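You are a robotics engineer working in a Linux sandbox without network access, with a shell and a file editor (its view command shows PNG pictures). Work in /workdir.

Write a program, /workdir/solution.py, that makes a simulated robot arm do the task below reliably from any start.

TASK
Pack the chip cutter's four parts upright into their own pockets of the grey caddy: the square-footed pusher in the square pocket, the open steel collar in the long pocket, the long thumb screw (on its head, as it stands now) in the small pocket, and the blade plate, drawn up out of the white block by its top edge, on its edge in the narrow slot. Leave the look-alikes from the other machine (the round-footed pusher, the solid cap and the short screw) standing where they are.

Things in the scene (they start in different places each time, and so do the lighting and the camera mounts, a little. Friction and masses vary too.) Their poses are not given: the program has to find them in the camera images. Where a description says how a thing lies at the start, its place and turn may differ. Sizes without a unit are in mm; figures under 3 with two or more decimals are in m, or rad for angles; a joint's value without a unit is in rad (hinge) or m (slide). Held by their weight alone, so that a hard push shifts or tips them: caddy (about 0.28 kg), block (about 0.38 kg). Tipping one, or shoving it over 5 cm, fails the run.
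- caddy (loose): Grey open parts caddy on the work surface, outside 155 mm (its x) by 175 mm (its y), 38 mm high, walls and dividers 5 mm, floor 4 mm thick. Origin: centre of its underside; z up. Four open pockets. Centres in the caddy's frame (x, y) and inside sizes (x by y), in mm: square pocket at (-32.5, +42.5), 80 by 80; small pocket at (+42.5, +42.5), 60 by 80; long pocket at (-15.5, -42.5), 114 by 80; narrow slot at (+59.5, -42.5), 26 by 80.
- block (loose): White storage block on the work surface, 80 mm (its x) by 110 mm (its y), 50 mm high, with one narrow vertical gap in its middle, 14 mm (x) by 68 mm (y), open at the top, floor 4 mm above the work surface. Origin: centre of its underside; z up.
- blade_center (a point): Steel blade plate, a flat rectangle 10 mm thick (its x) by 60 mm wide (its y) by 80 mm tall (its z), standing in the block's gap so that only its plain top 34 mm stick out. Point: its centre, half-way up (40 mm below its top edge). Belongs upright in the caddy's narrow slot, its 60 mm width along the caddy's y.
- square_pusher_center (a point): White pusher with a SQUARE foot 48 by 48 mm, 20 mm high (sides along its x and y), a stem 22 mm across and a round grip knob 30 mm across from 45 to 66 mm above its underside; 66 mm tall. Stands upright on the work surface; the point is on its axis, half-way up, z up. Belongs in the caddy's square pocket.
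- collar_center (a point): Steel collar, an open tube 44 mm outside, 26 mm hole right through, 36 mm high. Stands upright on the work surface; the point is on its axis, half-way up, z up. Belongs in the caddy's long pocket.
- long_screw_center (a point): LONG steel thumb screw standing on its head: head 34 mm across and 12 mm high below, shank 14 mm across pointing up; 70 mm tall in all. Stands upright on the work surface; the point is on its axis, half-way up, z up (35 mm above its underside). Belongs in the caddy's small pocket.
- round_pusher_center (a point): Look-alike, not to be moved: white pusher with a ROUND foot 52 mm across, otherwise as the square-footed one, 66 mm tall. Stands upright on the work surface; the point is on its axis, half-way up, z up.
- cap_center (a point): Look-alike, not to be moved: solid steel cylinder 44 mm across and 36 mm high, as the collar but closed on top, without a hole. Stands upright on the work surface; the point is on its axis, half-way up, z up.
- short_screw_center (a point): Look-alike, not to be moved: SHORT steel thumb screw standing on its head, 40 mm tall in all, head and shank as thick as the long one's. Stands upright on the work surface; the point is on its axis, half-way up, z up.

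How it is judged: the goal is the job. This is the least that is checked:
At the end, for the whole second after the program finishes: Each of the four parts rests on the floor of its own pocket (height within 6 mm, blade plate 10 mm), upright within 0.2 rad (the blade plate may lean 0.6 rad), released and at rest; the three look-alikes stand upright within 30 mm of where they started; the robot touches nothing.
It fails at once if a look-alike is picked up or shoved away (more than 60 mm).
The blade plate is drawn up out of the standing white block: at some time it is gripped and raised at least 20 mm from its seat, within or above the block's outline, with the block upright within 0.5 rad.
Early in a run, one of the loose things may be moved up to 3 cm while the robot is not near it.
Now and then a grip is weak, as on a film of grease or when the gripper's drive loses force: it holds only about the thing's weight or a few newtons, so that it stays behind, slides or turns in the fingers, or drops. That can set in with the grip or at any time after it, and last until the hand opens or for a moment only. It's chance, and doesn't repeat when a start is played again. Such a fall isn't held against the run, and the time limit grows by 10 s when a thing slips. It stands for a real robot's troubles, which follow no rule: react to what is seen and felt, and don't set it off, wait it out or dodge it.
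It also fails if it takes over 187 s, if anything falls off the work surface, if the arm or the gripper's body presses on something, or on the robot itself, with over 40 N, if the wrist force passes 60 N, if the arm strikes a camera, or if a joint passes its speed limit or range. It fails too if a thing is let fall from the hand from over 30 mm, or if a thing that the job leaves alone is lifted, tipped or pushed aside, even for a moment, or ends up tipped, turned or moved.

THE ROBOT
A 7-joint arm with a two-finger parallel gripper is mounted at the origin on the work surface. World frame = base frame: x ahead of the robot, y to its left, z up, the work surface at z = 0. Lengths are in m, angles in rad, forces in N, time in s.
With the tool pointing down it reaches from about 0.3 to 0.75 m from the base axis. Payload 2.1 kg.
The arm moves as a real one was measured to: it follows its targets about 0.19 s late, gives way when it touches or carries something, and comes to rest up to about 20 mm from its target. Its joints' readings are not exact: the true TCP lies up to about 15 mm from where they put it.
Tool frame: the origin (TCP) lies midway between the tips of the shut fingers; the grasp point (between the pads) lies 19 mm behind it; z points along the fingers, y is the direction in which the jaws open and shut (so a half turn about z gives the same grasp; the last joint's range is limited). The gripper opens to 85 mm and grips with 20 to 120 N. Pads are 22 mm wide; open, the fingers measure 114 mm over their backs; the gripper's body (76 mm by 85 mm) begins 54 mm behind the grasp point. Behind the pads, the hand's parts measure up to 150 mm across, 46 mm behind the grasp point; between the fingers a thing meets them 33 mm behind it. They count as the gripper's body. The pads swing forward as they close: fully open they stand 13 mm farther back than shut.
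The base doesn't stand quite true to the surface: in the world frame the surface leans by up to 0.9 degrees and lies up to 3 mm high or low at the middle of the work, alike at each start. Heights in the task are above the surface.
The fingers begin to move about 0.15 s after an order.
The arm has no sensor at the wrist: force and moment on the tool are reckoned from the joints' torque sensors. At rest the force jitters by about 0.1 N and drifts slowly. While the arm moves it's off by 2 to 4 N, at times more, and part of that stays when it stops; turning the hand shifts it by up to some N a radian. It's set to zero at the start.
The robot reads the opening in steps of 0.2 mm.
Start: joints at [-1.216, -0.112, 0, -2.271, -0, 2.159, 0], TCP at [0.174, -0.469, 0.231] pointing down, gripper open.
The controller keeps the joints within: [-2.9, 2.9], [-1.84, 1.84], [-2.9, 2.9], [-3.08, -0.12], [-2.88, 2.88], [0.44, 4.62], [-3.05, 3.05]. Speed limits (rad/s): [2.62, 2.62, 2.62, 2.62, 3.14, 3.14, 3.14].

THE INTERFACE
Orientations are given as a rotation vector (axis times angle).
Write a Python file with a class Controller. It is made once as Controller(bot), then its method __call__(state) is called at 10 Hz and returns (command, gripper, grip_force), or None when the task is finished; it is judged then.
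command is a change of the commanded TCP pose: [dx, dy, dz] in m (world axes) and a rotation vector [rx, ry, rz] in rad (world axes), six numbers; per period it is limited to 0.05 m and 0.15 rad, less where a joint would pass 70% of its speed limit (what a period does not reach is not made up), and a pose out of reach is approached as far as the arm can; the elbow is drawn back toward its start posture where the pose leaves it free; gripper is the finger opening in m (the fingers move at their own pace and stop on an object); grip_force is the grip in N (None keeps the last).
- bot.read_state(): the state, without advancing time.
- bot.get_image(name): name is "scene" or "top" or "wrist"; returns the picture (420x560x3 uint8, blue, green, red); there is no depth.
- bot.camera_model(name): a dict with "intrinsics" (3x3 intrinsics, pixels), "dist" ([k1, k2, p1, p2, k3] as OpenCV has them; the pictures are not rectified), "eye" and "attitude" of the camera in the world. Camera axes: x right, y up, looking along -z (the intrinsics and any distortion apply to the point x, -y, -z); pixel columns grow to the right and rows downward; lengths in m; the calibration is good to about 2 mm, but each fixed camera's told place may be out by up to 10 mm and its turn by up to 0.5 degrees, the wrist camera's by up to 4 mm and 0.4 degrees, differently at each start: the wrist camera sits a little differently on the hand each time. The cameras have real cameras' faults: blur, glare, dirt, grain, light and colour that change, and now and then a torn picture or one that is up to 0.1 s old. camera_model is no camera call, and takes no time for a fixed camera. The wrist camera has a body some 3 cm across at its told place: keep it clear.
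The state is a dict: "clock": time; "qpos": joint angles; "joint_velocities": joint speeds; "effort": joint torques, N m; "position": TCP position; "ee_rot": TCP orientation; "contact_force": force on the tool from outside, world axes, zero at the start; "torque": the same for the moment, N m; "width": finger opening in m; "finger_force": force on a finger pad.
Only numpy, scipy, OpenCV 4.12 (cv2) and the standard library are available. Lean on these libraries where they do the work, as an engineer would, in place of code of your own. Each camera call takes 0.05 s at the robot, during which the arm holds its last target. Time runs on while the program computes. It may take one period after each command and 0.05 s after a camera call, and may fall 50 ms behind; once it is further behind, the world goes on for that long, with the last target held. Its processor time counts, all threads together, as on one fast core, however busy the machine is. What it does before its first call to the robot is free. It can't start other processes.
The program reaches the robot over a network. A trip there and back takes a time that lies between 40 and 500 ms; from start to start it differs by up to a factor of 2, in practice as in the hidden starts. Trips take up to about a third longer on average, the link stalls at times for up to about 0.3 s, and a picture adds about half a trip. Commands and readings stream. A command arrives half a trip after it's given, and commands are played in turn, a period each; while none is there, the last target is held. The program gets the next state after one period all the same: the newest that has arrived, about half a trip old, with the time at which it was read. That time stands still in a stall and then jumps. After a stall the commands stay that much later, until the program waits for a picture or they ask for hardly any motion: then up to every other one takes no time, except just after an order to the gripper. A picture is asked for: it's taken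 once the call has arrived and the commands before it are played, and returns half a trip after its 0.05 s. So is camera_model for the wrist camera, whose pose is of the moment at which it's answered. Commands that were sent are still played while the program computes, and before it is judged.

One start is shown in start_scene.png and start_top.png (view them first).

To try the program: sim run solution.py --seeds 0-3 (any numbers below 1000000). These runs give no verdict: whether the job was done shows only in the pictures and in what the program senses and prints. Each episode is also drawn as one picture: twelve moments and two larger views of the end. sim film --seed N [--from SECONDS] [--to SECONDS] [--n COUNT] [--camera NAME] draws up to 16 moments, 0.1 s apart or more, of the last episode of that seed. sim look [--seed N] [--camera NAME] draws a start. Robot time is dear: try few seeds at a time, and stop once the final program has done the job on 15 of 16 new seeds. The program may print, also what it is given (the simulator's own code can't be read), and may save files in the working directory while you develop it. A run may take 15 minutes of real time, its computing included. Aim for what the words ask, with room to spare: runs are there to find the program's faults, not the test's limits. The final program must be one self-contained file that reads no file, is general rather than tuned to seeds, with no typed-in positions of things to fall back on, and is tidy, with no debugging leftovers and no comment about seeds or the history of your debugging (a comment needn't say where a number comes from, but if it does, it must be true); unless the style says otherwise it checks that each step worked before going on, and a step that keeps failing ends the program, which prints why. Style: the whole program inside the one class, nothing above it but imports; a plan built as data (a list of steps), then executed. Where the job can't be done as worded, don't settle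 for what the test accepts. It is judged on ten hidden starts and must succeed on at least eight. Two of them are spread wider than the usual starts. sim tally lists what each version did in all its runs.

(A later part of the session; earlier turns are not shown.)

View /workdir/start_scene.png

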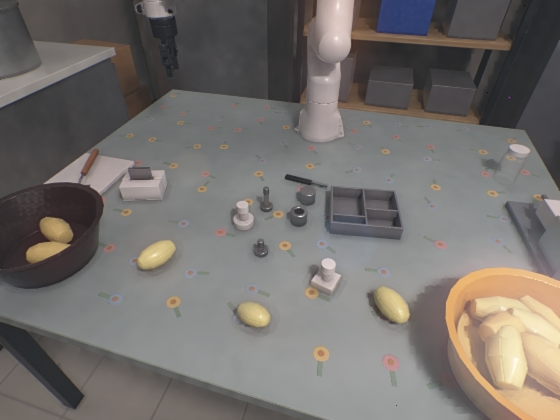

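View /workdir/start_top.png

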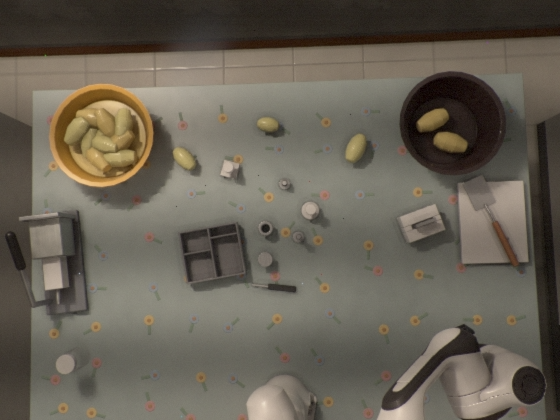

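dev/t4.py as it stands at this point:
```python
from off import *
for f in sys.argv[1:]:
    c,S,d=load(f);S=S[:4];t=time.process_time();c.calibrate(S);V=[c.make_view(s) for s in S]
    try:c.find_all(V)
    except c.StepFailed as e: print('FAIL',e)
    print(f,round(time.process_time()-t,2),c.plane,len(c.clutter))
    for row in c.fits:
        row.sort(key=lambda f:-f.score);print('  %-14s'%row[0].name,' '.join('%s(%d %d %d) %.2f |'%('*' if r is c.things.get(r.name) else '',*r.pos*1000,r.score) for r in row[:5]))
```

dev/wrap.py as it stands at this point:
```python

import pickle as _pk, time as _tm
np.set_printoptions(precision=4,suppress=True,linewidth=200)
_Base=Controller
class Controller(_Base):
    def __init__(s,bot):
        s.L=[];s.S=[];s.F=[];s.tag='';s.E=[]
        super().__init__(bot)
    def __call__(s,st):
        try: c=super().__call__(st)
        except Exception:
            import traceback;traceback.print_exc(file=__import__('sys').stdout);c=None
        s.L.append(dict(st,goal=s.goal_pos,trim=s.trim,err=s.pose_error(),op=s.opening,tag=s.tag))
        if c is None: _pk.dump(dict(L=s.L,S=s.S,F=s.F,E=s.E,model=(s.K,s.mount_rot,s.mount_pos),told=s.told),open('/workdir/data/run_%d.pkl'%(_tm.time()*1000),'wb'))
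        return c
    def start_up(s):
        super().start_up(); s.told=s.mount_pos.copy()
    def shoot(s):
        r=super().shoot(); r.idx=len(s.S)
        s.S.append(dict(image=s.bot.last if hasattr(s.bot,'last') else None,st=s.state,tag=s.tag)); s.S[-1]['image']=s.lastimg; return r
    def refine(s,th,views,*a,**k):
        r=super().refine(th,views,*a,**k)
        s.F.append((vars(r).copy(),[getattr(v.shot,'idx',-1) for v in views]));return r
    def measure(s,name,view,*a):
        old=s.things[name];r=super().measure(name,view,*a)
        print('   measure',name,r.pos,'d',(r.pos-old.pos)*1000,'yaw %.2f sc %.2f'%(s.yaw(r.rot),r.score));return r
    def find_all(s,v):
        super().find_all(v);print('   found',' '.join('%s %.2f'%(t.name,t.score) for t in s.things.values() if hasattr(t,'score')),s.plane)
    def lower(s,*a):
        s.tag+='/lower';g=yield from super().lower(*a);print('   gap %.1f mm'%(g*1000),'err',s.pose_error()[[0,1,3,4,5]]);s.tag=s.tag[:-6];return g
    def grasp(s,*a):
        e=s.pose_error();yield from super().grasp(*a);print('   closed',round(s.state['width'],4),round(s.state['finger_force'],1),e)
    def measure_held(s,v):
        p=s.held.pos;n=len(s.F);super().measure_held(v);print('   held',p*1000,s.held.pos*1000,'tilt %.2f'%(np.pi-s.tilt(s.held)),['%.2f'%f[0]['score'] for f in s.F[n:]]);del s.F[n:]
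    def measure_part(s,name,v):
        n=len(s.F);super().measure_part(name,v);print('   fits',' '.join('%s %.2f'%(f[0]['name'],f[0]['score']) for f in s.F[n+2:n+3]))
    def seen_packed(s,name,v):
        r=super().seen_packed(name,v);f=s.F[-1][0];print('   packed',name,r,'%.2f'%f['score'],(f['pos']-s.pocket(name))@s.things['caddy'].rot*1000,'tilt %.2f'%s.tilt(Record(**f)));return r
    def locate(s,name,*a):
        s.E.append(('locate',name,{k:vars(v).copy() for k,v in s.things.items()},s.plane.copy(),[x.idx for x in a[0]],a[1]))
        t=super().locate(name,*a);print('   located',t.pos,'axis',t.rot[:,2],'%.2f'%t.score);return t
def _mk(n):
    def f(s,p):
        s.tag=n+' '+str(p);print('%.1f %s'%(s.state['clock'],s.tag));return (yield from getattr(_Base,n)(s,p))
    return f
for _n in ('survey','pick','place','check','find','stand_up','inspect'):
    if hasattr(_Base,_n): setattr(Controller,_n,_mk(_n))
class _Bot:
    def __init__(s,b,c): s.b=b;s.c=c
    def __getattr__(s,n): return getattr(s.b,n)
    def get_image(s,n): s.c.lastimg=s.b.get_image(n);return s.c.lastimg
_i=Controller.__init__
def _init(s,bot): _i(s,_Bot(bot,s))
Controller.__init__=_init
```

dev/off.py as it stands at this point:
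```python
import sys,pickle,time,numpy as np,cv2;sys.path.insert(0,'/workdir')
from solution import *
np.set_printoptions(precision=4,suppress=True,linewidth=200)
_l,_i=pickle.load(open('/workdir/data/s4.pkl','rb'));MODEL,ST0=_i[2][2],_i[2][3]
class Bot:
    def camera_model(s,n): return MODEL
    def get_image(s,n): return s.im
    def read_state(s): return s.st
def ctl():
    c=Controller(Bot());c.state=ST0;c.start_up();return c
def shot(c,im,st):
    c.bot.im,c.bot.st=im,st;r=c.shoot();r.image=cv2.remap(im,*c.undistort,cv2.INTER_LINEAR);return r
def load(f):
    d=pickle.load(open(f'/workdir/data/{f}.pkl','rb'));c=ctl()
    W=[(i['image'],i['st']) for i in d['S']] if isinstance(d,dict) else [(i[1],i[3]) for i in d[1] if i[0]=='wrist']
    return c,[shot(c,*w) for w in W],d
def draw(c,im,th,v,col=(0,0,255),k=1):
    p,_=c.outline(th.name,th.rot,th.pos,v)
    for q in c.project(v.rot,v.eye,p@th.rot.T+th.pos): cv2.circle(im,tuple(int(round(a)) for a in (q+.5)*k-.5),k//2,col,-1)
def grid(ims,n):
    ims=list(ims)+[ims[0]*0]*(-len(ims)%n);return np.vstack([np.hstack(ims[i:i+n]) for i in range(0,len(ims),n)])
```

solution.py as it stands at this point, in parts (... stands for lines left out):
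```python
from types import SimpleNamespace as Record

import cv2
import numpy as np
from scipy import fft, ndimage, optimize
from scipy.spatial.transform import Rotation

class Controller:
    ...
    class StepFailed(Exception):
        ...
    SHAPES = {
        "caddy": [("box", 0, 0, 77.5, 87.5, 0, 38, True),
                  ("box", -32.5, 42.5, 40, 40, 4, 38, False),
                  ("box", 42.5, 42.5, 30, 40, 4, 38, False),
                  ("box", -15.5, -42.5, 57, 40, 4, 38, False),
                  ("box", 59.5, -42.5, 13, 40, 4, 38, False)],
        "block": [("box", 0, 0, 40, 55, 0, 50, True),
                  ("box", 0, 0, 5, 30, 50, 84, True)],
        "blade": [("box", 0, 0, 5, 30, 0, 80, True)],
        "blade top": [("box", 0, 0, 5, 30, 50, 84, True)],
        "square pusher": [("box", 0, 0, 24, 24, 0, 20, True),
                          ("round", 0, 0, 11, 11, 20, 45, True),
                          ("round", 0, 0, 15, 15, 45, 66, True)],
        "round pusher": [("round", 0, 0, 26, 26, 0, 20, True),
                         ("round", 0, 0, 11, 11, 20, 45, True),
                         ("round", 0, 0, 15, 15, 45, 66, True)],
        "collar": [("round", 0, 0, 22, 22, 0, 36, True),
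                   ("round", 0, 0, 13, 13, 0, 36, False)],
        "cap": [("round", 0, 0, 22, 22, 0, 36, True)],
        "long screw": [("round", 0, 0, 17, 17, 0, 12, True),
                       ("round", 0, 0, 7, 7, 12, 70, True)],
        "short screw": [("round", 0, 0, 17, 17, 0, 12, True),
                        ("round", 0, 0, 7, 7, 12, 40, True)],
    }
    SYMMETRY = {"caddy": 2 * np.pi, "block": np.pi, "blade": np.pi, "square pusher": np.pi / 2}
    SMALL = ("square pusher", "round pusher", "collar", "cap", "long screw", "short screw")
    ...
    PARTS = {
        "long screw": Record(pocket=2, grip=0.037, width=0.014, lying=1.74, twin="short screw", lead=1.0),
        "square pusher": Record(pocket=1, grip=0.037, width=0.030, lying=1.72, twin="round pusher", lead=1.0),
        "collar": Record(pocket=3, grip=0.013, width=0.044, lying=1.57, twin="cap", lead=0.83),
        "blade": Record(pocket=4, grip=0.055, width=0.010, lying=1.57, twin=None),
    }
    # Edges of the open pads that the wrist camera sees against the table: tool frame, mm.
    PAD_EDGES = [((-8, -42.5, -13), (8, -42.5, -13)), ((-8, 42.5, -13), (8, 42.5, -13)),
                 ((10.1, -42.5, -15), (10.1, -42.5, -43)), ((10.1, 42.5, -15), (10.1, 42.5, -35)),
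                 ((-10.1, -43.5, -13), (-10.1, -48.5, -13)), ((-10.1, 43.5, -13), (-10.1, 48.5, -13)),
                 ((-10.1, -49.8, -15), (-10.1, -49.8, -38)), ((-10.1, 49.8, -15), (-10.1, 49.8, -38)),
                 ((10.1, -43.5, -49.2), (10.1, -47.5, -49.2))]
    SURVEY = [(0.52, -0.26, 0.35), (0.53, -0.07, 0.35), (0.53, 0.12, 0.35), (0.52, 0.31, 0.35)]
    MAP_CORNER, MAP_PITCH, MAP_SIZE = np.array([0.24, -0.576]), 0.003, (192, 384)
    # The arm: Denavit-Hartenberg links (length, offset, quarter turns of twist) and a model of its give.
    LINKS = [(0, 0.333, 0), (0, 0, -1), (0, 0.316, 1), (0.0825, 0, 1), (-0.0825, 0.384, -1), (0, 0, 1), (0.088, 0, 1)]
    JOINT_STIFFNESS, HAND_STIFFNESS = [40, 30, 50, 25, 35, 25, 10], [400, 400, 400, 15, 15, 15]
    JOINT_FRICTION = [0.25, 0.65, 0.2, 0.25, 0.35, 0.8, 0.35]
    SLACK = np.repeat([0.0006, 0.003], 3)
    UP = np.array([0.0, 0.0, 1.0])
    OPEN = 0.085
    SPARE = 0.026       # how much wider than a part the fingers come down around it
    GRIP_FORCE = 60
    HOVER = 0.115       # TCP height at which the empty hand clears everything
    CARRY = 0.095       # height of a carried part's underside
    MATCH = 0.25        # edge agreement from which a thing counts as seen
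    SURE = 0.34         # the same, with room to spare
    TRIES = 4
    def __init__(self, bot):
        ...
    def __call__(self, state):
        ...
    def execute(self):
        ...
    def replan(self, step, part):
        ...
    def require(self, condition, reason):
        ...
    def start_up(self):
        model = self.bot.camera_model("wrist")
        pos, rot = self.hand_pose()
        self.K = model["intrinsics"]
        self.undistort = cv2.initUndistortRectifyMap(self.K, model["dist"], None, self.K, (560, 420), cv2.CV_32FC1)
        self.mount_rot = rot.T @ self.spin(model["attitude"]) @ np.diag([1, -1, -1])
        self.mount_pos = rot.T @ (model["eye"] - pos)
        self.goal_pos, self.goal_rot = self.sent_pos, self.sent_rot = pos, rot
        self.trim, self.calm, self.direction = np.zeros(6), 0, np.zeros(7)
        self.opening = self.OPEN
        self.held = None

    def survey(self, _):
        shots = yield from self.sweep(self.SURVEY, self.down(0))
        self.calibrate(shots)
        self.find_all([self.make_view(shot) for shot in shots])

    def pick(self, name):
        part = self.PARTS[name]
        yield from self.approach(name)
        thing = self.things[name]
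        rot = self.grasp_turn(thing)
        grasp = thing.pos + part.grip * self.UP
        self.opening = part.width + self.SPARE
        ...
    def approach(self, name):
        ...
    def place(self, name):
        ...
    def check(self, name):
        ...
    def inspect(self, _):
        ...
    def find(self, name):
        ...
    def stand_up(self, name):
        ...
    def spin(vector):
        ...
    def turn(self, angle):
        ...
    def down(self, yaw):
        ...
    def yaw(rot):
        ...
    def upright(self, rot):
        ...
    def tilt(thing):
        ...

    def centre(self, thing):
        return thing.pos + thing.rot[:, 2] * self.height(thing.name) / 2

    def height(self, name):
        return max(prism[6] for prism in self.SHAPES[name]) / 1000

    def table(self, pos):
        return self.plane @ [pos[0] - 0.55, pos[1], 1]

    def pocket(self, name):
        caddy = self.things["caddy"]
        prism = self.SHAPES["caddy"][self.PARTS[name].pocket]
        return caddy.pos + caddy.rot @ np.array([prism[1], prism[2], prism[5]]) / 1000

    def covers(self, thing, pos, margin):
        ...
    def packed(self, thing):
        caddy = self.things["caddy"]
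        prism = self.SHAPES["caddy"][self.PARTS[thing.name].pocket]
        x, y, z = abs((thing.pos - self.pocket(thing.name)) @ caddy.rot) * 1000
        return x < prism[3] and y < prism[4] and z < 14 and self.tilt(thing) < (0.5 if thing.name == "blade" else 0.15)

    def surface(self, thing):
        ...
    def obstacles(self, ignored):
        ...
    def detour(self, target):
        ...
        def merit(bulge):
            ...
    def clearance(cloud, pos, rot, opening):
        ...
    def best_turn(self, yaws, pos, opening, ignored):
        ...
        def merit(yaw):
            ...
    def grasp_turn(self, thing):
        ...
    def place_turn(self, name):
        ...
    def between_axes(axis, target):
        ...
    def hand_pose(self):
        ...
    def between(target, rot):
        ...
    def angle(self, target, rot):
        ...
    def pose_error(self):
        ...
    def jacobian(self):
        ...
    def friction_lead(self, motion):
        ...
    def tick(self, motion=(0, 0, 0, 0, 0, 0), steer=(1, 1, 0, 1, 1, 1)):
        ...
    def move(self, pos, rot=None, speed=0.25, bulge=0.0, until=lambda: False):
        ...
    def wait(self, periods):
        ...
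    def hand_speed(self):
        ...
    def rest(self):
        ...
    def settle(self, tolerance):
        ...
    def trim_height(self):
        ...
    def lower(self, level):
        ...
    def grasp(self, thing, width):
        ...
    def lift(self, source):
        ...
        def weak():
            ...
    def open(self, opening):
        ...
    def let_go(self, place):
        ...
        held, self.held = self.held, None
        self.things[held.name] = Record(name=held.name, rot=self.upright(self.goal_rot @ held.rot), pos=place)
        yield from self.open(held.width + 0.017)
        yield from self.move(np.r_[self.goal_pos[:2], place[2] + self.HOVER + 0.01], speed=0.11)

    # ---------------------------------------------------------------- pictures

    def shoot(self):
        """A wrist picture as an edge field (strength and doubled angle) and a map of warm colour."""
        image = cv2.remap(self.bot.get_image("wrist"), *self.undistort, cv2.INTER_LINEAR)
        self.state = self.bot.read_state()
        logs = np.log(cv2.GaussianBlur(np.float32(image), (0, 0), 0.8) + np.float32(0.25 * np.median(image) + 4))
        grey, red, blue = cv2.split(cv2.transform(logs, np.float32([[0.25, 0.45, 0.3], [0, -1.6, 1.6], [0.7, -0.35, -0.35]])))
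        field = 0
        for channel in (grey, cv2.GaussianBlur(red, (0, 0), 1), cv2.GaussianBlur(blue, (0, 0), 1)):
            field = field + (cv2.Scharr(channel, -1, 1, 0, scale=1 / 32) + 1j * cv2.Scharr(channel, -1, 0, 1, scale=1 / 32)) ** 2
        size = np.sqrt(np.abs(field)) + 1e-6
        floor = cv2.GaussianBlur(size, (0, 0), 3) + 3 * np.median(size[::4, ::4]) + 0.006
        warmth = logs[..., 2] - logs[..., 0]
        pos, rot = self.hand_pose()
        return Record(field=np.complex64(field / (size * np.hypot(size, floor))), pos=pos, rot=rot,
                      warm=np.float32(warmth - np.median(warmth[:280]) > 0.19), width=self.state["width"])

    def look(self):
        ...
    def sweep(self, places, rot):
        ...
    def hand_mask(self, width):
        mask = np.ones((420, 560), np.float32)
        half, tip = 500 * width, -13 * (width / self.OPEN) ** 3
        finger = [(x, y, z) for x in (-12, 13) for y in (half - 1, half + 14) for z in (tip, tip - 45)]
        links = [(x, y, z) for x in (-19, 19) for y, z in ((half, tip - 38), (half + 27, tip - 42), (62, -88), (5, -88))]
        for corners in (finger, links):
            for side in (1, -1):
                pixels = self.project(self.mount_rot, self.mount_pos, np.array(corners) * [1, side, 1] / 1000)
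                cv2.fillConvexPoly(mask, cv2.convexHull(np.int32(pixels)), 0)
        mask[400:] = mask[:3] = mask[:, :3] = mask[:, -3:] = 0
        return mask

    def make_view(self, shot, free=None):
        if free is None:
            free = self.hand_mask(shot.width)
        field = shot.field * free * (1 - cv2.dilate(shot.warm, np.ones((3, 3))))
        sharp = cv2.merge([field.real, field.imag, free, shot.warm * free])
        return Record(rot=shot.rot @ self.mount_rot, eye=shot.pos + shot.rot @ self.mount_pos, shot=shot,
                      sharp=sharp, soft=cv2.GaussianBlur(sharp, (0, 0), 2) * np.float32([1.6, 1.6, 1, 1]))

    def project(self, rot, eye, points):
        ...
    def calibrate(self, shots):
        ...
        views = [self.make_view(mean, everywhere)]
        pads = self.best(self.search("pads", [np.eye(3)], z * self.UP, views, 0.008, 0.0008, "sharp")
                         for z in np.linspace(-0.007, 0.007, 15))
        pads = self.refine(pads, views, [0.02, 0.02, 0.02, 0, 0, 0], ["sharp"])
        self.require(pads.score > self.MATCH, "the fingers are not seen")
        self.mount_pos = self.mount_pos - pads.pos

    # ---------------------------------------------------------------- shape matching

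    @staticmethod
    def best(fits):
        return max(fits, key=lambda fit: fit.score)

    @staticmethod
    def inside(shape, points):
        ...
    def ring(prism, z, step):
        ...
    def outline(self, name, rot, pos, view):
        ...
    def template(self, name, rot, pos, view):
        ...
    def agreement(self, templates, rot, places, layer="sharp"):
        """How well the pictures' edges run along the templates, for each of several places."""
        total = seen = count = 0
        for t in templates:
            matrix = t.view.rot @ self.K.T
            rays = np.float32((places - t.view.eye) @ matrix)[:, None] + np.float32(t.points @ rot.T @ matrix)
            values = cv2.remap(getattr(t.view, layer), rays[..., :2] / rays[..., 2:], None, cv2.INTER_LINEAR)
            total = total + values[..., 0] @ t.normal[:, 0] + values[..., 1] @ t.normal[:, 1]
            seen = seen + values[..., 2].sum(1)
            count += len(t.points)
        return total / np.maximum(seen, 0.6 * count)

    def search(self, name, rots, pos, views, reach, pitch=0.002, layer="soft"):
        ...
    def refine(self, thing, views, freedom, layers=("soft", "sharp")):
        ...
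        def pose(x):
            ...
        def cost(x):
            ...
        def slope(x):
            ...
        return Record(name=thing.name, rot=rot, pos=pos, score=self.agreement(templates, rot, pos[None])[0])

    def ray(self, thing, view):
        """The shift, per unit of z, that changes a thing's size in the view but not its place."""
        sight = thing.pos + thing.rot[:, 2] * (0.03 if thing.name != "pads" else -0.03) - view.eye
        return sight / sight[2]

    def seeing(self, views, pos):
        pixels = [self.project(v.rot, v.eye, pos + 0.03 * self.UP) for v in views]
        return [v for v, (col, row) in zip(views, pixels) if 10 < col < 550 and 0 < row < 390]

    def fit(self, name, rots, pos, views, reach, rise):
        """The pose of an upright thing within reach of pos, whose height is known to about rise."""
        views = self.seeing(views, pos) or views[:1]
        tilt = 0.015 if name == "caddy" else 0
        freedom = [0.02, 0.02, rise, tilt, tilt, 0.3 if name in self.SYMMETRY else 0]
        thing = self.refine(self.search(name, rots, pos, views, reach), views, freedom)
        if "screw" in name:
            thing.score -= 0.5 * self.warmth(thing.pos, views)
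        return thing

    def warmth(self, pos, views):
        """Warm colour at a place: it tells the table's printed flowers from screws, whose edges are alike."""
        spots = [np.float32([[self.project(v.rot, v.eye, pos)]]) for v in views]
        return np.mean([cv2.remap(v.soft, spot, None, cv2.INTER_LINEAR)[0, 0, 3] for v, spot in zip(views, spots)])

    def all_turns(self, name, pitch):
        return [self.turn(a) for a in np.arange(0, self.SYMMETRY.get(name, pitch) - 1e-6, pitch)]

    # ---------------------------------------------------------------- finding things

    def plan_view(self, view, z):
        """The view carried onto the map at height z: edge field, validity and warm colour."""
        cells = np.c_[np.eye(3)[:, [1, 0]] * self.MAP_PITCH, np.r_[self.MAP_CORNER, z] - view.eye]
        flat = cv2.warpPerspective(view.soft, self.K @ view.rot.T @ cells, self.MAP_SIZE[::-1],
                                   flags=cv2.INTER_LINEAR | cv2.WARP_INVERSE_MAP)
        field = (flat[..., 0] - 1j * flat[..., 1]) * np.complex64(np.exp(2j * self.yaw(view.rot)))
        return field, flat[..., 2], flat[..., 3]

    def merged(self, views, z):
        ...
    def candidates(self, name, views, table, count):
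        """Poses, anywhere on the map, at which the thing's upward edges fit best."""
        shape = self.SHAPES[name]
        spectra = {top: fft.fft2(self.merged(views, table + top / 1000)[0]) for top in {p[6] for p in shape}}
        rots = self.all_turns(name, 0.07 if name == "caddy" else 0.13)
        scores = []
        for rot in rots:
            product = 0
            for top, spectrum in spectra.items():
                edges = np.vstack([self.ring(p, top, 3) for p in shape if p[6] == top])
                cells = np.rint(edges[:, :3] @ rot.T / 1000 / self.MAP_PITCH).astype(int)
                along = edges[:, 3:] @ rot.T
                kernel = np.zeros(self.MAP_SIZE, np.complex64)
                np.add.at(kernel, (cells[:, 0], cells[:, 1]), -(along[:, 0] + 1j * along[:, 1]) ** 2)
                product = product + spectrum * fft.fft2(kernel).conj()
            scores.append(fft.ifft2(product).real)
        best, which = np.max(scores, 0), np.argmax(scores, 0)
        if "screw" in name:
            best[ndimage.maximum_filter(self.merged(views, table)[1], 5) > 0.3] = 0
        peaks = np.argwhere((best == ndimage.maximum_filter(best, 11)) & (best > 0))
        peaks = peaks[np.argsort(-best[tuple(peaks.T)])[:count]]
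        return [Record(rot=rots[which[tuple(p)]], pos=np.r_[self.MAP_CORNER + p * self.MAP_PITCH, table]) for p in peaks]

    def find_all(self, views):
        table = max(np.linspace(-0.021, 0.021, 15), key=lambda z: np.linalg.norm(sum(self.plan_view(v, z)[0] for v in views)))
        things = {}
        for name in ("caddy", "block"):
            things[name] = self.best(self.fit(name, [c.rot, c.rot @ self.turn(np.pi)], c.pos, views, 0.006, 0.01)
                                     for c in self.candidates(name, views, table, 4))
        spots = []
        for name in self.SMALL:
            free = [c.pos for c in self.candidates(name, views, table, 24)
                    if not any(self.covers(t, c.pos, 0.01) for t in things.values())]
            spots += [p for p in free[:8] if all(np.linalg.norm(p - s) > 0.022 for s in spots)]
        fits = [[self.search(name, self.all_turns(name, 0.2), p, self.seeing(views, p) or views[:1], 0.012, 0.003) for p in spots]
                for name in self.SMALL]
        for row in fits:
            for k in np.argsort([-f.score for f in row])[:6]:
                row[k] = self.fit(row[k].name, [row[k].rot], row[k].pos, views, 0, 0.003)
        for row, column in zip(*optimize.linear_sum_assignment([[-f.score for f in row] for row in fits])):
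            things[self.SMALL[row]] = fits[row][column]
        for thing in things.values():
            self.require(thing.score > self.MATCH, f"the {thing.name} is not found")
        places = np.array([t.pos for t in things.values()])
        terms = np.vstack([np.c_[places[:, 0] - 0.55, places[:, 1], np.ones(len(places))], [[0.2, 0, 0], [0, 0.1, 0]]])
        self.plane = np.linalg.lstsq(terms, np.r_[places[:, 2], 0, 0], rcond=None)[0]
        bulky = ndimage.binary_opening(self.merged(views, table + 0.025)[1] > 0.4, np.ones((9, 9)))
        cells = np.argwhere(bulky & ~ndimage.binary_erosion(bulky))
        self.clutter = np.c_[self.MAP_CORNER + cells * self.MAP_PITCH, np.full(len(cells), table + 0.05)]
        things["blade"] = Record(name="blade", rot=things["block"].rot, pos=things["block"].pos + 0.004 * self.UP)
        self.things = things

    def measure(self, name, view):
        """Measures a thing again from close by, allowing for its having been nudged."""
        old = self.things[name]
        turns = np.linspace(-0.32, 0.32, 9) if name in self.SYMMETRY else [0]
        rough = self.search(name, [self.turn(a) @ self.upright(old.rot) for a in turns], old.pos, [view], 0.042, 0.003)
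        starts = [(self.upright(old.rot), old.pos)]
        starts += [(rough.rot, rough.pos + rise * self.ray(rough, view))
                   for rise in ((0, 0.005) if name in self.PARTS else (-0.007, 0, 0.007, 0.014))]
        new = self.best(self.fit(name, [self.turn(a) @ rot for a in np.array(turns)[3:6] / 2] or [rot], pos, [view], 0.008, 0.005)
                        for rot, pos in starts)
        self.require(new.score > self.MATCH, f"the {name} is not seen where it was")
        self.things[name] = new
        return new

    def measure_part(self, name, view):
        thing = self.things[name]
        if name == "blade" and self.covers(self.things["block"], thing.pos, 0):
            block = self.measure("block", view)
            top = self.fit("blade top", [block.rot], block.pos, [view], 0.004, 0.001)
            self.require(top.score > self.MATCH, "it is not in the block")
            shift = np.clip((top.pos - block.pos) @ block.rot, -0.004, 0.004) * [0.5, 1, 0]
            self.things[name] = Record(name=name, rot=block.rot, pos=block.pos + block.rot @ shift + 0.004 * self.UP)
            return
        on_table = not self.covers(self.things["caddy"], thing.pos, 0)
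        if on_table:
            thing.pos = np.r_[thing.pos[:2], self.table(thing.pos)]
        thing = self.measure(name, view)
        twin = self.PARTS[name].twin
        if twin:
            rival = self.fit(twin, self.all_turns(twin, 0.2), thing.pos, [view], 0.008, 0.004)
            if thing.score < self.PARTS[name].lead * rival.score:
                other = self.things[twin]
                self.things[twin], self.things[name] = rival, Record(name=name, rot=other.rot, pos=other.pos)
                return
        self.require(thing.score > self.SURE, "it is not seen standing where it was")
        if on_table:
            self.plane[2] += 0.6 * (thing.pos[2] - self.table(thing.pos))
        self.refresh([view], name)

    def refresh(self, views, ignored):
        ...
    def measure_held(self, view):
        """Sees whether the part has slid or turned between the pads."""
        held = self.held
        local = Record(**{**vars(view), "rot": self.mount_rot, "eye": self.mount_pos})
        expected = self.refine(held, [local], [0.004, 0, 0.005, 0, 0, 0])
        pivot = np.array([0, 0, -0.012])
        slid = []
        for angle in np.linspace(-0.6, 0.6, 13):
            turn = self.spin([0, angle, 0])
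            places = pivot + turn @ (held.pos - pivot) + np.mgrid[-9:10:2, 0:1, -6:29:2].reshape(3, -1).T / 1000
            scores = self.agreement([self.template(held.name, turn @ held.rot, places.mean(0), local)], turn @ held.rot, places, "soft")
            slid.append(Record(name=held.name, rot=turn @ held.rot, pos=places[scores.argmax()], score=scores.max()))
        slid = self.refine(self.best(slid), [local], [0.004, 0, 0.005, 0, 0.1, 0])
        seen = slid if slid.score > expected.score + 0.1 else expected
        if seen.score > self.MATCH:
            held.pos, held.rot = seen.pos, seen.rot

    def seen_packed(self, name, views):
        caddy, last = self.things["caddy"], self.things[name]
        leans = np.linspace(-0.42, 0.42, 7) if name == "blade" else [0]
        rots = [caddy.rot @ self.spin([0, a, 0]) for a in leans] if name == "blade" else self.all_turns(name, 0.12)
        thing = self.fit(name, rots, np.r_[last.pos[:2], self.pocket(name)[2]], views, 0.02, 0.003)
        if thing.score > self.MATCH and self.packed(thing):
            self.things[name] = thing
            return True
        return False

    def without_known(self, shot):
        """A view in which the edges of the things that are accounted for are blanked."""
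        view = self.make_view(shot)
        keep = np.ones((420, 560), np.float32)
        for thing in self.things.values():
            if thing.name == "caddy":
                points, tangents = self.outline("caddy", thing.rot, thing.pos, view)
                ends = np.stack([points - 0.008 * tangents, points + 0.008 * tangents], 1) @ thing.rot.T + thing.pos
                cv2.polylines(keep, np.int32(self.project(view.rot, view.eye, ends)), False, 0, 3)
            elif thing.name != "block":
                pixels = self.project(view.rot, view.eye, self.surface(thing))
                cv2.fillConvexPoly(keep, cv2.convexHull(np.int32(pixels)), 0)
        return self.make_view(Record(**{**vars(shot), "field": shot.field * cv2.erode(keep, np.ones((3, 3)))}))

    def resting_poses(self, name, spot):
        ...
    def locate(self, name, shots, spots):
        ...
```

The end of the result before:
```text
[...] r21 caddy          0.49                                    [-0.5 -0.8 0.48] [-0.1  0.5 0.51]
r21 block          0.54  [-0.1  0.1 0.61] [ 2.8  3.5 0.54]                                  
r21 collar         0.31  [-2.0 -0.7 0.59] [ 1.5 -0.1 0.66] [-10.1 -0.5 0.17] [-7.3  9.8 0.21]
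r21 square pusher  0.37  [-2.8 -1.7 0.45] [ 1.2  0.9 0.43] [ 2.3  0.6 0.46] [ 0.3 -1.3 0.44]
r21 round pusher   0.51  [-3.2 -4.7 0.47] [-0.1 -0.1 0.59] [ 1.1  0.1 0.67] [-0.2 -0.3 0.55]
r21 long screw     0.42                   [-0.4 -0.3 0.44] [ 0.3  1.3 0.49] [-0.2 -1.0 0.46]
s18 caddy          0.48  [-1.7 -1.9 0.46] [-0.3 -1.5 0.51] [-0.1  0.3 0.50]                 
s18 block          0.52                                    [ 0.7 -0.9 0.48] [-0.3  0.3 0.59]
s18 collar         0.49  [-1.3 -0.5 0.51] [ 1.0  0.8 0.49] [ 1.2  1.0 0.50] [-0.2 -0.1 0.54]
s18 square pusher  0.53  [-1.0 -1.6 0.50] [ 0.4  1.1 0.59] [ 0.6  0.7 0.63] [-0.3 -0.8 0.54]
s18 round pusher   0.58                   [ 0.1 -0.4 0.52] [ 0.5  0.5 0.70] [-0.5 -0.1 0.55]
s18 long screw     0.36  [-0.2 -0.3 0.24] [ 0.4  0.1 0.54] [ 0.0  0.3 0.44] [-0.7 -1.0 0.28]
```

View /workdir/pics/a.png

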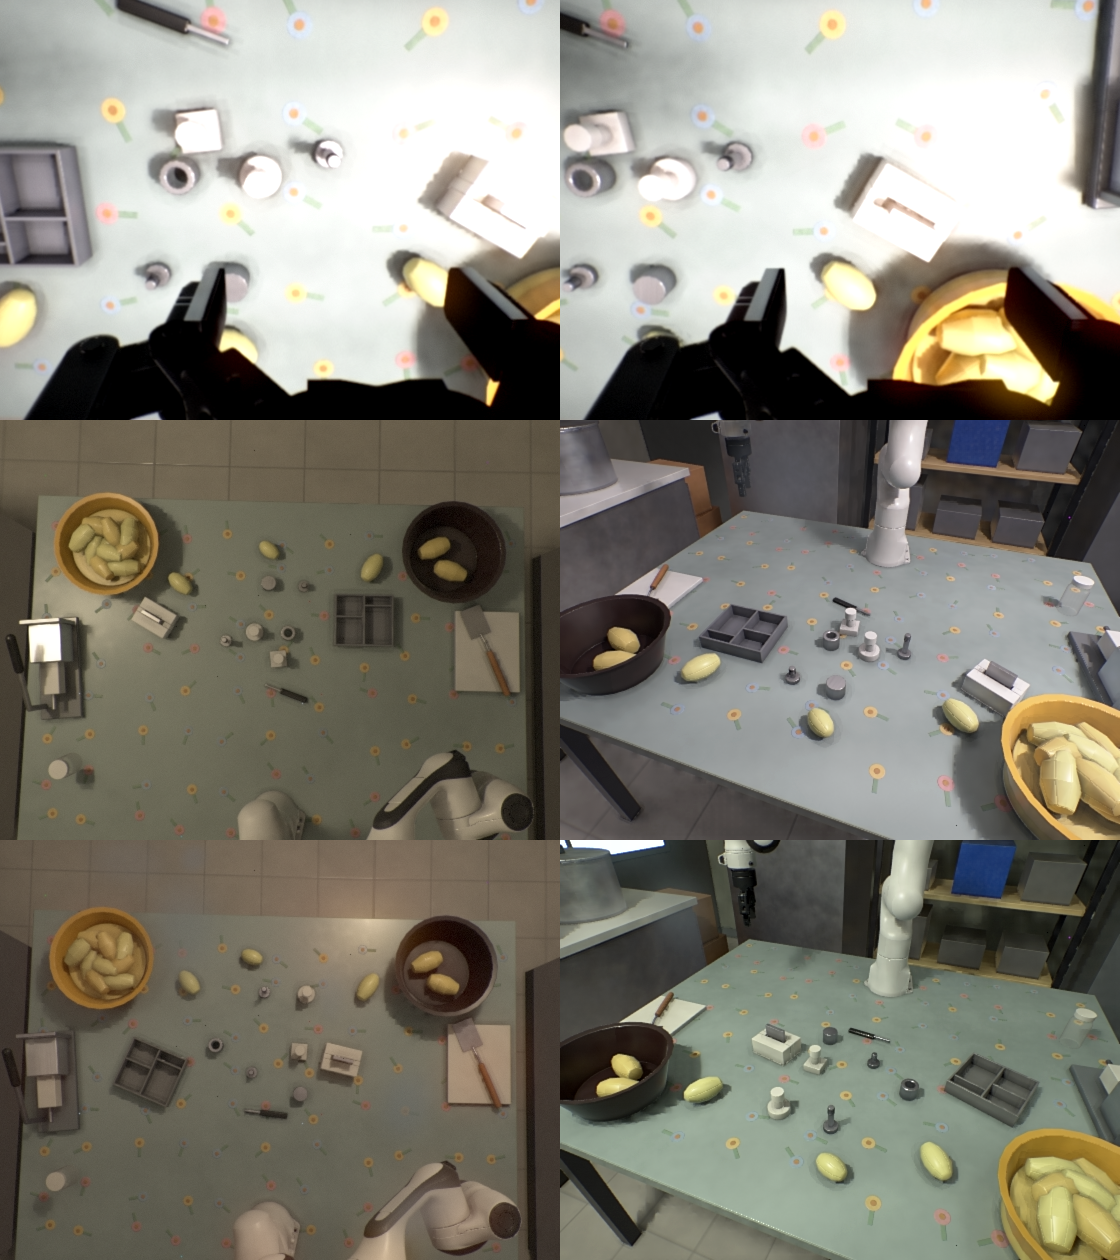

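```bash
cd /workdir; python3 - <<'E'
s=open('solution.py').read()
def rep(a,b,new):
    global s
    i=s.index(a);j=s.index(b,i) if b else len(s);s=s[:i]+new+s[j:]
rep('''        model = self.bot.camera_model("wrist")''',"        self.goal_pos, self.goal_rot = self.sent","""        self.cameras = {}
        for name in ("top", "scene", "wrist"):
            model = self.bot.camera_model(name)
            lens = model["intrinsics"]
            self.cameras[name] = Record(
                lens=lens, eye=np.array(model["eye"]), rot=self.spin(model["attitude"]) @ np.diag([1, -1, -1]),
                maps=cv2.initUndistortRectifyMap(lens, model["dist"], None, lens, (560, 420), cv2.CV_32FC1))
        pos, rot = self.hand_pose()
        wrist = self.cameras["wrist"]
        self.mount = Record(lens=wrist.lens, rot=rot.T @ wrist.rot, eye=rot.T @ (wrist.eye - pos))
""")
rep("    def survey(","    def pick(",'''    def survey(self, _):
        fixed = [self.make_view(self.shoot(name)) for name in ("top", "scene")]
        shots = yield from self.sweep(self.SURVEY, self.down(0))
        self.calibrate(shots)
        self.find_all([self.make_view(shot) for shot in shots], fixed)

''')
rep("    def shoot(","    def look(",'''    def shoot(self, camera="wrist"):
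        """A picture as an edge field (strength and doubled angle), with maps of warm colour and of glare."""
        image = cv2.remap(self.bot.get_image(camera), *self.cameras[camera].maps, cv2.INTER_LINEAR)
        self.state = self.bot.read_state()
        logs = np.log(cv2.GaussianBlur(np.float32(image), (0, 0), 0.8) + np.float32(0.25 * np.median(image) + 4))
        mix = np.float32([[0.25, 0.45, 0.3], [0, -1.6, 1.6], [0.7, -0.35, -0.35]])
        grey, red, blue = cv2.split(cv2.transform(logs, mix))
        field = 0
        for channel in (grey, cv2.GaussianBlur(red, (0, 0), 1), cv2.GaussianBlur(blue, (0, 0), 1)):
            field = field + ((cv2.Scharr(channel, -1, 1, 0) + 1j * cv2.Scharr(channel, -1, 0, 1)) / 32) ** 2
        size = np.sqrt(np.abs(field)) + 1e-6
        floor = cv2.GaussianBlur(size, (0, 0), 3) + 3 * np.median(size[::4, ::4]) + 0.006
        warmth = logs[..., 2] - logs[..., 0]
        pos, rot = self.hand_pose()
        return Record(camera=camera, pos=pos, rot=rot, width=self.state["width"],
                      field=np.complex64(field / (size * np.hypot(size, floor))),
                      warm=np.float32(warmth - np.median(warmth[60:280, 100:460]) > 0.19),
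                      glare=cv2.erode(np.float32(image[..., 1] > 245), np.ones((7, 7))))

''')
rep("    def make_view(","    # ---------------------------------------------------------------- shape",'''    def make_view(self, shot, masked=True):
        """A shot with its camera's pose. Layers: the edge field's two parts, what is visible, warm colour."""
        view = self.cameras[shot.camera]
        view, free = Record(lens=view.lens, rot=view.rot, eye=view.eye, shot=shot), np.ones_like(shot.warm)
        if shot.camera == "wrist":
            view.rot, view.eye = shot.rot @ self.mount.rot, shot.pos + shot.rot @ self.mount.eye
            if masked:
                free = self.hand_mask(shot.width)
        field = shot.field * free * (1 - cv2.dilate(shot.warm, np.ones((3, 3))))
        view.sharp = cv2.merge([field.real, field.imag, free * (1 - 0.8 * shot.glare), shot.warm * free])
        view.soft = cv2.GaussianBlur(view.sharp, (0, 0), 2 if shot.camera == "wrist" else 1) * np.float32([1.6, 1.6, 1, 1])
        return view

    @staticmethod
    def project(view, points):
        rays = (points - view.eye) @ (view.rot @ view.lens.T)
        return rays[..., :2] / rays[..., 2:]

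    def calibrate(self, shots):
        """Corrects the camera's place on the hand from where the open pads appear."""
        blank = np.zeros_like(shots[0].warm)
        mean = Record(camera="wrist", field=np.mean([s.field for s in shots], 0), warm=blank, glare=blank,
                      pos=np.zeros(3), rot=np.eye(3))
        views = [self.make_view(mean, masked=False)]
        pads = self.best(self.search("pads", [np.eye(3)], z * self.UP, views, 0.009, 0.0008, "sharp")
                         for z in np.linspace(-0.008, 0.008, 17))
        pads = self.refine(pads, views, [0.02, 0.02, 0.02, 0, 0, 0], ["sharp"])
        self.require(pads.score > self.MATCH, "the fingers are not seen")
        self.mount.eye = self.mount.eye - pads.pos

''')
import re
s=s.replace("self.project(self.mount_rot, self.mount_pos,","self.project(self.mount,")
s=re.sub(r"self\.project\((\w+)\.rot, \1\.eye,",r"self.project(\1,",s)
s=s.replace("t.view.rot @ self.K.T","t.view.rot @ t.view.lens.T").replace("self.K @ view.rot.T","view.lens @ view.rot.T")
s=s.replace('''"rot": self.mount_rot, "eye": self.mount_pos}''','''**vars(self.mount)}''')
rep("    def find_all(","    def measure(",'''    def register(self, view, views, table):
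        """Shifts a fixed camera so that it sees the table's coloured pattern where the wrist views do."""
        theirs, mine = (warm - cv2.GaussianBlur(warm, (0, 0), 4)
                        for warm in (self.merged(views, table)[1], self.merged([view], table)[1]))
        overlap = cv2.matchTemplate(np.pad(theirs, 11), mine, cv2.TM_CCORR)
        shift = np.array(np.unravel_index(overlap.argmax(), overlap.shape)) - 11
        view.eye = view.eye + np.r_[shift * self.MAP_PITCH, 0]

    def sighting(self, name, rots, pos, views):
        """A thing near pos, matched in each view on its own, as it may have been nudged between them."""
        sights, weights = [], []
        for view in self.seeing(views, pos):
            rough = self.search(name, rots, pos, [view], 0.024, 0.003)
            nudges = (-0.07, 0, 0.07) if name in self.SMALL else (-0.03, 0, 0.03)
            turns = [self.turn(a) @ rough.rot for a in nudges] if name in self.SYMMETRY else rots
            sight = self.search(name, turns, rough.pos, [view], 0.003, 0.001, "sharp")
            sight.score -= 0.5 * self.warmth(sight, view)
            sight.view = view
            sights.append(sight)
            weights.append(1 if view.shot.camera == "wrist" else 0.7)
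        scores = np.array([s.score for s in sights])
        if not sights:
            return Record(name=name, rot=rots[0], pos=pos, score=0)
        thing = sights[np.argmax(scores * weights + 0.03 * np.arange(len(sights)))]
        thing.score = scores @ weights / (sum(weights) + 0.2)
        return thing

    def find_all(self, wrist, fixed):
        table = max(np.linspace(-0.021, 0.021, 15),
                    key=lambda z: np.linalg.norm(sum(self.plan_view(v, z)[0] for v in wrist)))
        for view in fixed:
            self.register(view, wrist, table)
        views, overhead = fixed + wrist, fixed[:1] + wrist
        self.things, things = {}, {}

        def free(name, count):
            found = self.candidates(name, overhead, table, 30)
            return [c for c in found if not any(self.covers(t, c.pos, 0.01) for t in things.values())][:count]

        for name in ("caddy", "block"):
            things[name] = self.best(self.sighting(name, [c.rot], c.pos, views) for c in free(name, 4))
        spots = []
        for guess in (g for rank in zip(*(free(name, 5) for name in self.SMALL)) for g in rank):
            if all(np.linalg.norm(guess.pos - spot) > 0.025 for spot in spots):
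                spots.append(guess.pos)
        options = [sorted((self.sighting(name, self.all_turns(name, 0.2), spot, views) for spot in spots),
                          key=lambda fit: -fit.score)[:5] for name in self.SMALL]
        self.options = options
        apart = (choice for choice in product(*options)
                 if all(dist(a.pos, b.pos) > 0.04 for a, b in combinations(choice, 2)))
        things.update(zip(self.SMALL, max(apart, key=lambda choice: sum(t.score for t in choice), default=[])))
        for name in ("caddy", "block") + self.SMALL:
            self.require(name in things and things[name].score > 0.2, f"the {name} is not found")
        self.things = things
        caddy = things["caddy"]
        self.level = self.measure("caddy", caddy.view).pos[2] if caddy.view in wrist else table
        for thing in things.values():
            thing.pos[2] = self.level
        things["blade"] = Record(name="blade", rot=things["block"].rot, pos=things["block"].pos + 0.004 * self.UP)
        bulky = ndimage.binary_opening(self.merged(wrist, table + 0.025)[1] > 0.4, np.ones((10, 10)))
        cells = np.argwhere(bulky & ~ndimage.binary_erosion(bulky))
        self.clutter = np.c_[self.MAP_CORNER + cells * self.MAP_PITCH, np.full(len(cells), self.level + 0.05)]

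''')
s=s.replace("if caddy.view in wrist else","if caddy.view.shot.camera == \"wrist\" else")
s=s.replace("from types import","from itertools import combinations, product\nfrom math import dist\nfrom types import")
s=s.replace("            product = 0\n","            spectrum_sum = 0\n").replace("product = product + spectrum *","spectrum_sum = spectrum_sum + spectrum *").replace("ifft2(product)","ifft2(spectrum_sum)")
rep('        thing = self.refine(self.search(name, rots, pos, views, reach)',"    def all_turns",'''        thing = self.refine(self.search(name, rots, pos, views, reach), views, freedom)
        thing.score -= 0.5 * np.mean([self.warmth(thing, view) for view in views])
        return thing

    def warmth(self, thing, view):
        """Warm colour in a supposed screw: it gives away the table's printed flowers, whose edges are alike."""
        if "screw" not in thing.name:
            return 0
        return cv2.remap(view.soft, np.float32([[self.project(view, thing.pos)]]), None, cv2.INTER_LINEAR)[0, 0, 3]

''')
rep("    def seeing(","    def fit(",'''    def seeing(self, views, pos):
        pixels = [np.int32(self.project(v, pos + 0.03 * self.UP)) for v in views]
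        return [v for v, (col, row) in zip(views, pixels)
                if 12 < col < 548 and 5 < row < 400 and (v.soft[row, col, 2] > 0.7 or v.shot.glare[row, col])]

''')
s=s.replace("and (v.soft[row, col, 2] > 0.7 or v.shot.glare[row, col])]","and v.sharp[row, col, 2] > 0]")
rep("    def table(","    def pocket(","")
s=re.sub(r"self\.table\([a-z_.]+\)","self.level",s)
s=s.replace("self.plane[2] += 0.6 *","self.level += 0.7 *")
s=s.replace('''                  ("box", 0, 0, 5, 30, 50, 84, True)],
        "blade":''','''                  ("box", 0, 0, 7, 34, 4, 50, False),
                  ("box", 0, 0, 5, 30, 4, 84, True)],
        "blade":''')
s=s.replace("[(0.52, -0.26, 0.35), (0.53, -0.07, 0.35), (0.53, 0.12, 0.35), (0.52, 0.31, 0.35)]","[(0.53, -0.26, 0.37), (0.57, -0.07, 0.37), (0.52, 0.12, 0.37), (0.55, 0.31, 0.37)]")
rep("    def seen_packed(","    def without_known",'''    def in_pocket(self, name, views):
        """The best match for the part standing somewhere in its pocket."""
        seat, caddy = self.pocket(name), self.things["caddy"]
        if name == "blade":
            return self.best(self.fit(name, [caddy.rot @ self.spin([0, lean, 0])], seat - 0.02 * lean * caddy.rot[:, 0],
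                                      views, 0.01 - 0.015 * abs(lean), 0.002) for lean in np.linspace(-0.4, 0.4, 7))
        return self.fit(name, self.all_turns(name, 0.12), seat, views, 0.036 if name == "collar" else 0.022, 0.003)

    def seen_packed(self, name, views):
        thing = self.in_pocket(name, views)
        if thing.score > self.SURE and self.packed(thing):
            self.things[name] = thing
            return True
        return False

''')
s=s.replace('''        return x < prism[3] and y < prism[4] and z < 14''','''        return x < prism[3] + 3 and y < prism[4] and z < 14''')
open('solution.py','w').write(s)
w=open('dev/wrap.py').read()
w=w.replace("(s.K,s.mount_rot,s.mount_pos)","(None,None,s.mount.eye),cams={k:dict(lens=v.lens,eye=v.eye,rot=v.rot) for k,v in s.cameras.items()}").replace("s.mount_pos","s.mount.eye").replace("s.plane.copy()","s.level").replace("s.plane","s.level")
w=w.replace("def shoot(s):\n        r=super().shoot(); r.idx=len(s.S)\n","def shoot(s,cam='wrist'):\n        r=super().shoot(cam)\n        if cam!='wrist':\n            s.X.append((cam,s.lastimg,s.bot.camera_model(cam),s.state));return r\n        r.idx=len(s.S)\n").replace("s.E=[]","s.E=[];s.X=[]").replace("E=s.E,","E=s.E,X=s.X,")
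w=w.replace("def find_all(s,v):\n        super().find_all(v)","def find_all(s,*v):\n        super().find_all(*v)")
w=w.replace("r=super().seen_packed(name,v);f=s.F[-1][0]","n=len(s.F);r=super().seen_packed(name,v);f=max((x[0] for x in s.F[n:]),key=lambda x:x['score'])")
open('dev/wrap.py','w').write(w)
o=open('dev/off.py').read()
o=o.replace("def camera_model(s,n): return MODEL","def camera_model(s,n): return MODEL if n=='wrist' else s.M.get(n,MODEL)").replace("def ctl():\n    c=Controller(Bot())","def ctl(X=()):\n    b=Bot();b.M={x[0]:x[2] for x in X};c=Controller(b)")
o=o.replace("def shot(c,im,st):","def shot(c,im,st,n='wrist'):").replace("c.shoot();","c.shoot(n);").replace("*c.undistort","*c.cameras[n].maps").replace("c.project(v.rot,v.eye,","c.project(v,")
o=o.replace(";c=ctl()\n",";X=d.get('X',[])[:2] if isinstance(d,dict) else d[1][:2];c=ctl(X);c.fixed=[shot(c,x[1],x[3],x[0]) for x in sorted(X,key=lambda x:x[0]!='top')]\n")
open('dev/off.py','w').write(o)
E
sed -i 's/c.mount_pos/c.mount.eye/' dev/rv.py dev/t6.py
cat > dev/t4.py <<'E'
from off import *
for f in sys.argv[1:]:
    c,S,d=load(f);S=S[:4];t=time.process_time();c.calibrate(S);V=[c.make_view(s) for s in S];X=[c.make_view(s) for s in c.fixed];e=[x.eye for x in X]
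    try:c.find_all(V,X)
    except c.StepFailed as ex: print('FAIL',ex);continue
    print(f,round(time.process_time()-t,2),'%.4f'%c.level,[(x.eye-a)[:2]*1e3 for x,a in zip(X,e)],c.things['caddy'].score,c.things['block'].pos,c.things['block'].score)
    for row in c.options:
        print('  %-14s'%row[0].name,' '.join('%s(%d %d) %.2f |'%('*' if r is c.things.get(r.name) else '',*r.pos[:2]*1000,r.score) for r in row[:5]))
E
OMP_NUM_THREADS=1 python3 dev/t4.py s4 s6 s9 s11 s14 s18
```

```text
s4 1.97 0.0080 [array([27., -9.]), array([30., -6.])] 0.5562590956687927 [ 0.536 -0.374  0.008] 0.5322840884327888
  square pusher  *(545 -46) 0.52 | (450 84) 0.38 | (640 -29) 0.29 | (730 -88) 0.25 | (534 32) 0.22 |
  round pusher   *(450 84) 0.57 | (545 -46) 0.38 | (640 -41) 0.31 | (733 -101) 0.30 | (535 32) 0.27 |
  collar         *(646 -38) 0.59 | (739 -99) 0.41 | (685 85) 0.33 | (533 29) 0.31 | (449 88) 0.30 |
  cap            *(739 -99) 0.57 | (646 -38) 0.53 | (454 81) 0.39 | (685 75) 0.39 | (533 27) 0.36 |
  long screw     *(534 24) 0.44 | (695 72) 0.31 | (659 -42) 0.30 | (445 83) 0.27 | (555 -64) 0.27 |
  short screw    *(695 71) 0.41 | (535 22) 0.37 | (648 -42) 0.36 | (554 -63) 0.33 | (445 83) 0.32 |
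s6 1.81 0.0059 [array([18., -3.]), array([18., -6.])] 0.5412279963493347 [ 0.425  -0.356   0.0059] 0.49155451688501567
  square pusher  *(587 -17) 0.47 | (753 -50) 0.36 | (505 -79) 0.29 | (436 -38) 0.23 | (471 50) 0.22 |
  round pusher   *(752 -47) 0.50 | (587 -17) 0.35 | (505 -74) 0.34 | (431 -38) 0.28 | (543 82) 0.24 |
  collar         *(504 -82) 0.56 | (428 -42) 0.40 | (740 -43) 0.30 | (473 47) 0.29 | (549 82) 0.29 |
  cap            *(427 -44) 0.58 | (504 -82) 0.48 | (739 -43) 0.35 | (549 81) 0.33 | (472 47) 0.31 |
  long screw     *(550 80) 0.42 | (469 45) 0.34 | (506 -87) 0.33 | (759 -50) 0.22 | (431 -46) 0.21 |
  short screw    *(469 45) 0.44 | (551 80) 0.37 | (507 -86) 0.37 | (600 -31) 0.24 | (766 -48) 0.23 |
s9 1.81 0.0026 [array([ 6., -9.]), array([33., -6.])] 0.6070680618286133 [0.456  0.345  0.0026] 0.5379833877086639
  square pusher  *(528 117) 0.53 | (595 46) 0.34 | (473 -33) 0.28 | (674 -68) 0.24 | (452 -152) 0.22 |
  round pusher   *(595 50) 0.50 | (528 113) 0.40 | (473 -34) 0.33 | (665 -54) 0.28 | (451 -148) 0.25 |
  collar         *(471 -36) 0.55 | (668 -57) 0.36 | (667 103) 0.28 | (598 52) 0.26 | (443 -151) 0.25 |
  cap            *(668 -55) 0.50 | (471 -36) 0.48 | (667 105) 0.35 | (598 53) 0.33 | (445 -151) 0.31 |
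  long screw     *(445 -151) 0.43 | (476 -36) 0.35 | (533 120) 0.29 | (677 107) 0.26 | (609 44) 0.23 |
  short screw    (470 -39) 0.40 | (444 -150) 0.36 | *(678 107) 0.34 | (533 120) 0.32 | (610 44) 0.28 |
s11 1.67 0.0052 [array([30., -6.]), array([30.,  6.])] 0.5302737951278687 [ 0.438  -0.389   0.0052] 0.4835246528188387
  square pusher  *(501 -75) 0.51 | (417 -111) 0.37 | (615 -6) 0.27 | (544 82) 0.25 | (568 142) 0.24 |
  round pusher   *(418 -111) 0.53 | (501 -76) 0.37 | (617 -14) 0.31 | (543 83) 0.31 | (568 -99) 0.25 |
  collar         *(620 -12) 0.58 | (541 79) 0.41 | (575 -86) 0.31 | (573 157) 0.30 | (426 -99) 0.26 |
  cap            *(542 79) 0.60 | (619 -12) 0.51 | (576 -99) 0.38 | (576 147) 0.35 | (419 -105) 0.33 |
  long screw     *(579 148) 0.41 | (579 -99) 0.33 | (407 -113) 0.30 | (621 -20) 0.30 | (502 -73) 0.27 |
  short screw    *(579 -99) 0.41 | (579 146) 0.37 | (621 -19) 0.37 | (407 -112) 0.34 | (501 -73) 0.28 |
s14 2.0 0.0015 [array([ 21., -15.]), array([33., -6.])] 0.6143770217895508 [0.601  0.33   0.0015] 0.49375567916366786
  square pusher  *(599 -7) 0.49 | (545 -87) 0.37 | (480 175) 0.31 | (691 -60) 0.24 | (691 -60) 0.24 |
  round pusher   *(544 -85) 0.56 | (599 -8) 0.40 | (479 174) 0.36 | (712 -90) 0.29 | (690 -55) 0.28 |
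  collar         *(480 173) 0.57 | (705 -73) 0.45 | (705 -73) 0.44 | (461 44) 0.28 | (543 -96) 0.27 |
  cap            *(704 -75) 0.60 | (704 -75) 0.57 | (480 175) 0.51 | (462 44) 0.37 | (539 -88) 0.33 |
  long screw     *(462 41) 0.41 | (483 174) 0.34 | (429 100) 0.31 | (551 -84) 0.30 | (615 -19) 0.25 |
  short screw    (483 174) 0.39 | *(425 98) 0.39 | (462 41) 0.35 | (552 -109) 0.33 | (615 -18) 0.28 |
s18 1.9 0.0001 [array([ 15., -15.]), array([ 12., -15.])] 0.554865300655365 [0.557  0.338  0.0001] 0.4595366401804818
  square pusher  *(543 27) 0.54 | (452 60) 0.37 | (631 -24) 0.27 | (445 -9) 0.22 | (708 -28) 0.22 |
  round pusher   *(453 60) 0.55 | (542 25) 0.40 | (631 -24) 0.33 | (716 -35) 0.27 | (445 -9) 0.26 |
  collar         *(635 -31) 0.49 | (721 -44) 0.33 | (661 91) 0.30 | (456 58) 0.29 | (376 11) 0.27 |
  cap            *(721 -44) 0.45 | (635 -31) 0.41 | (455 66) 0.38 | (661 81) 0.36 | (444 -11) 0.34 |
  long screw     *(442 -18) 0.36 | (670 83) 0.29 | (642 -52) 0.26 | (448 56) 0.26 | (549 20) 0.23 |
  short screw    *(670 79) 0.37 | (639 -36) 0.32 | (441 -17) 0.30 | (449 56) 0.29 | (549 19) 0.27 |
```

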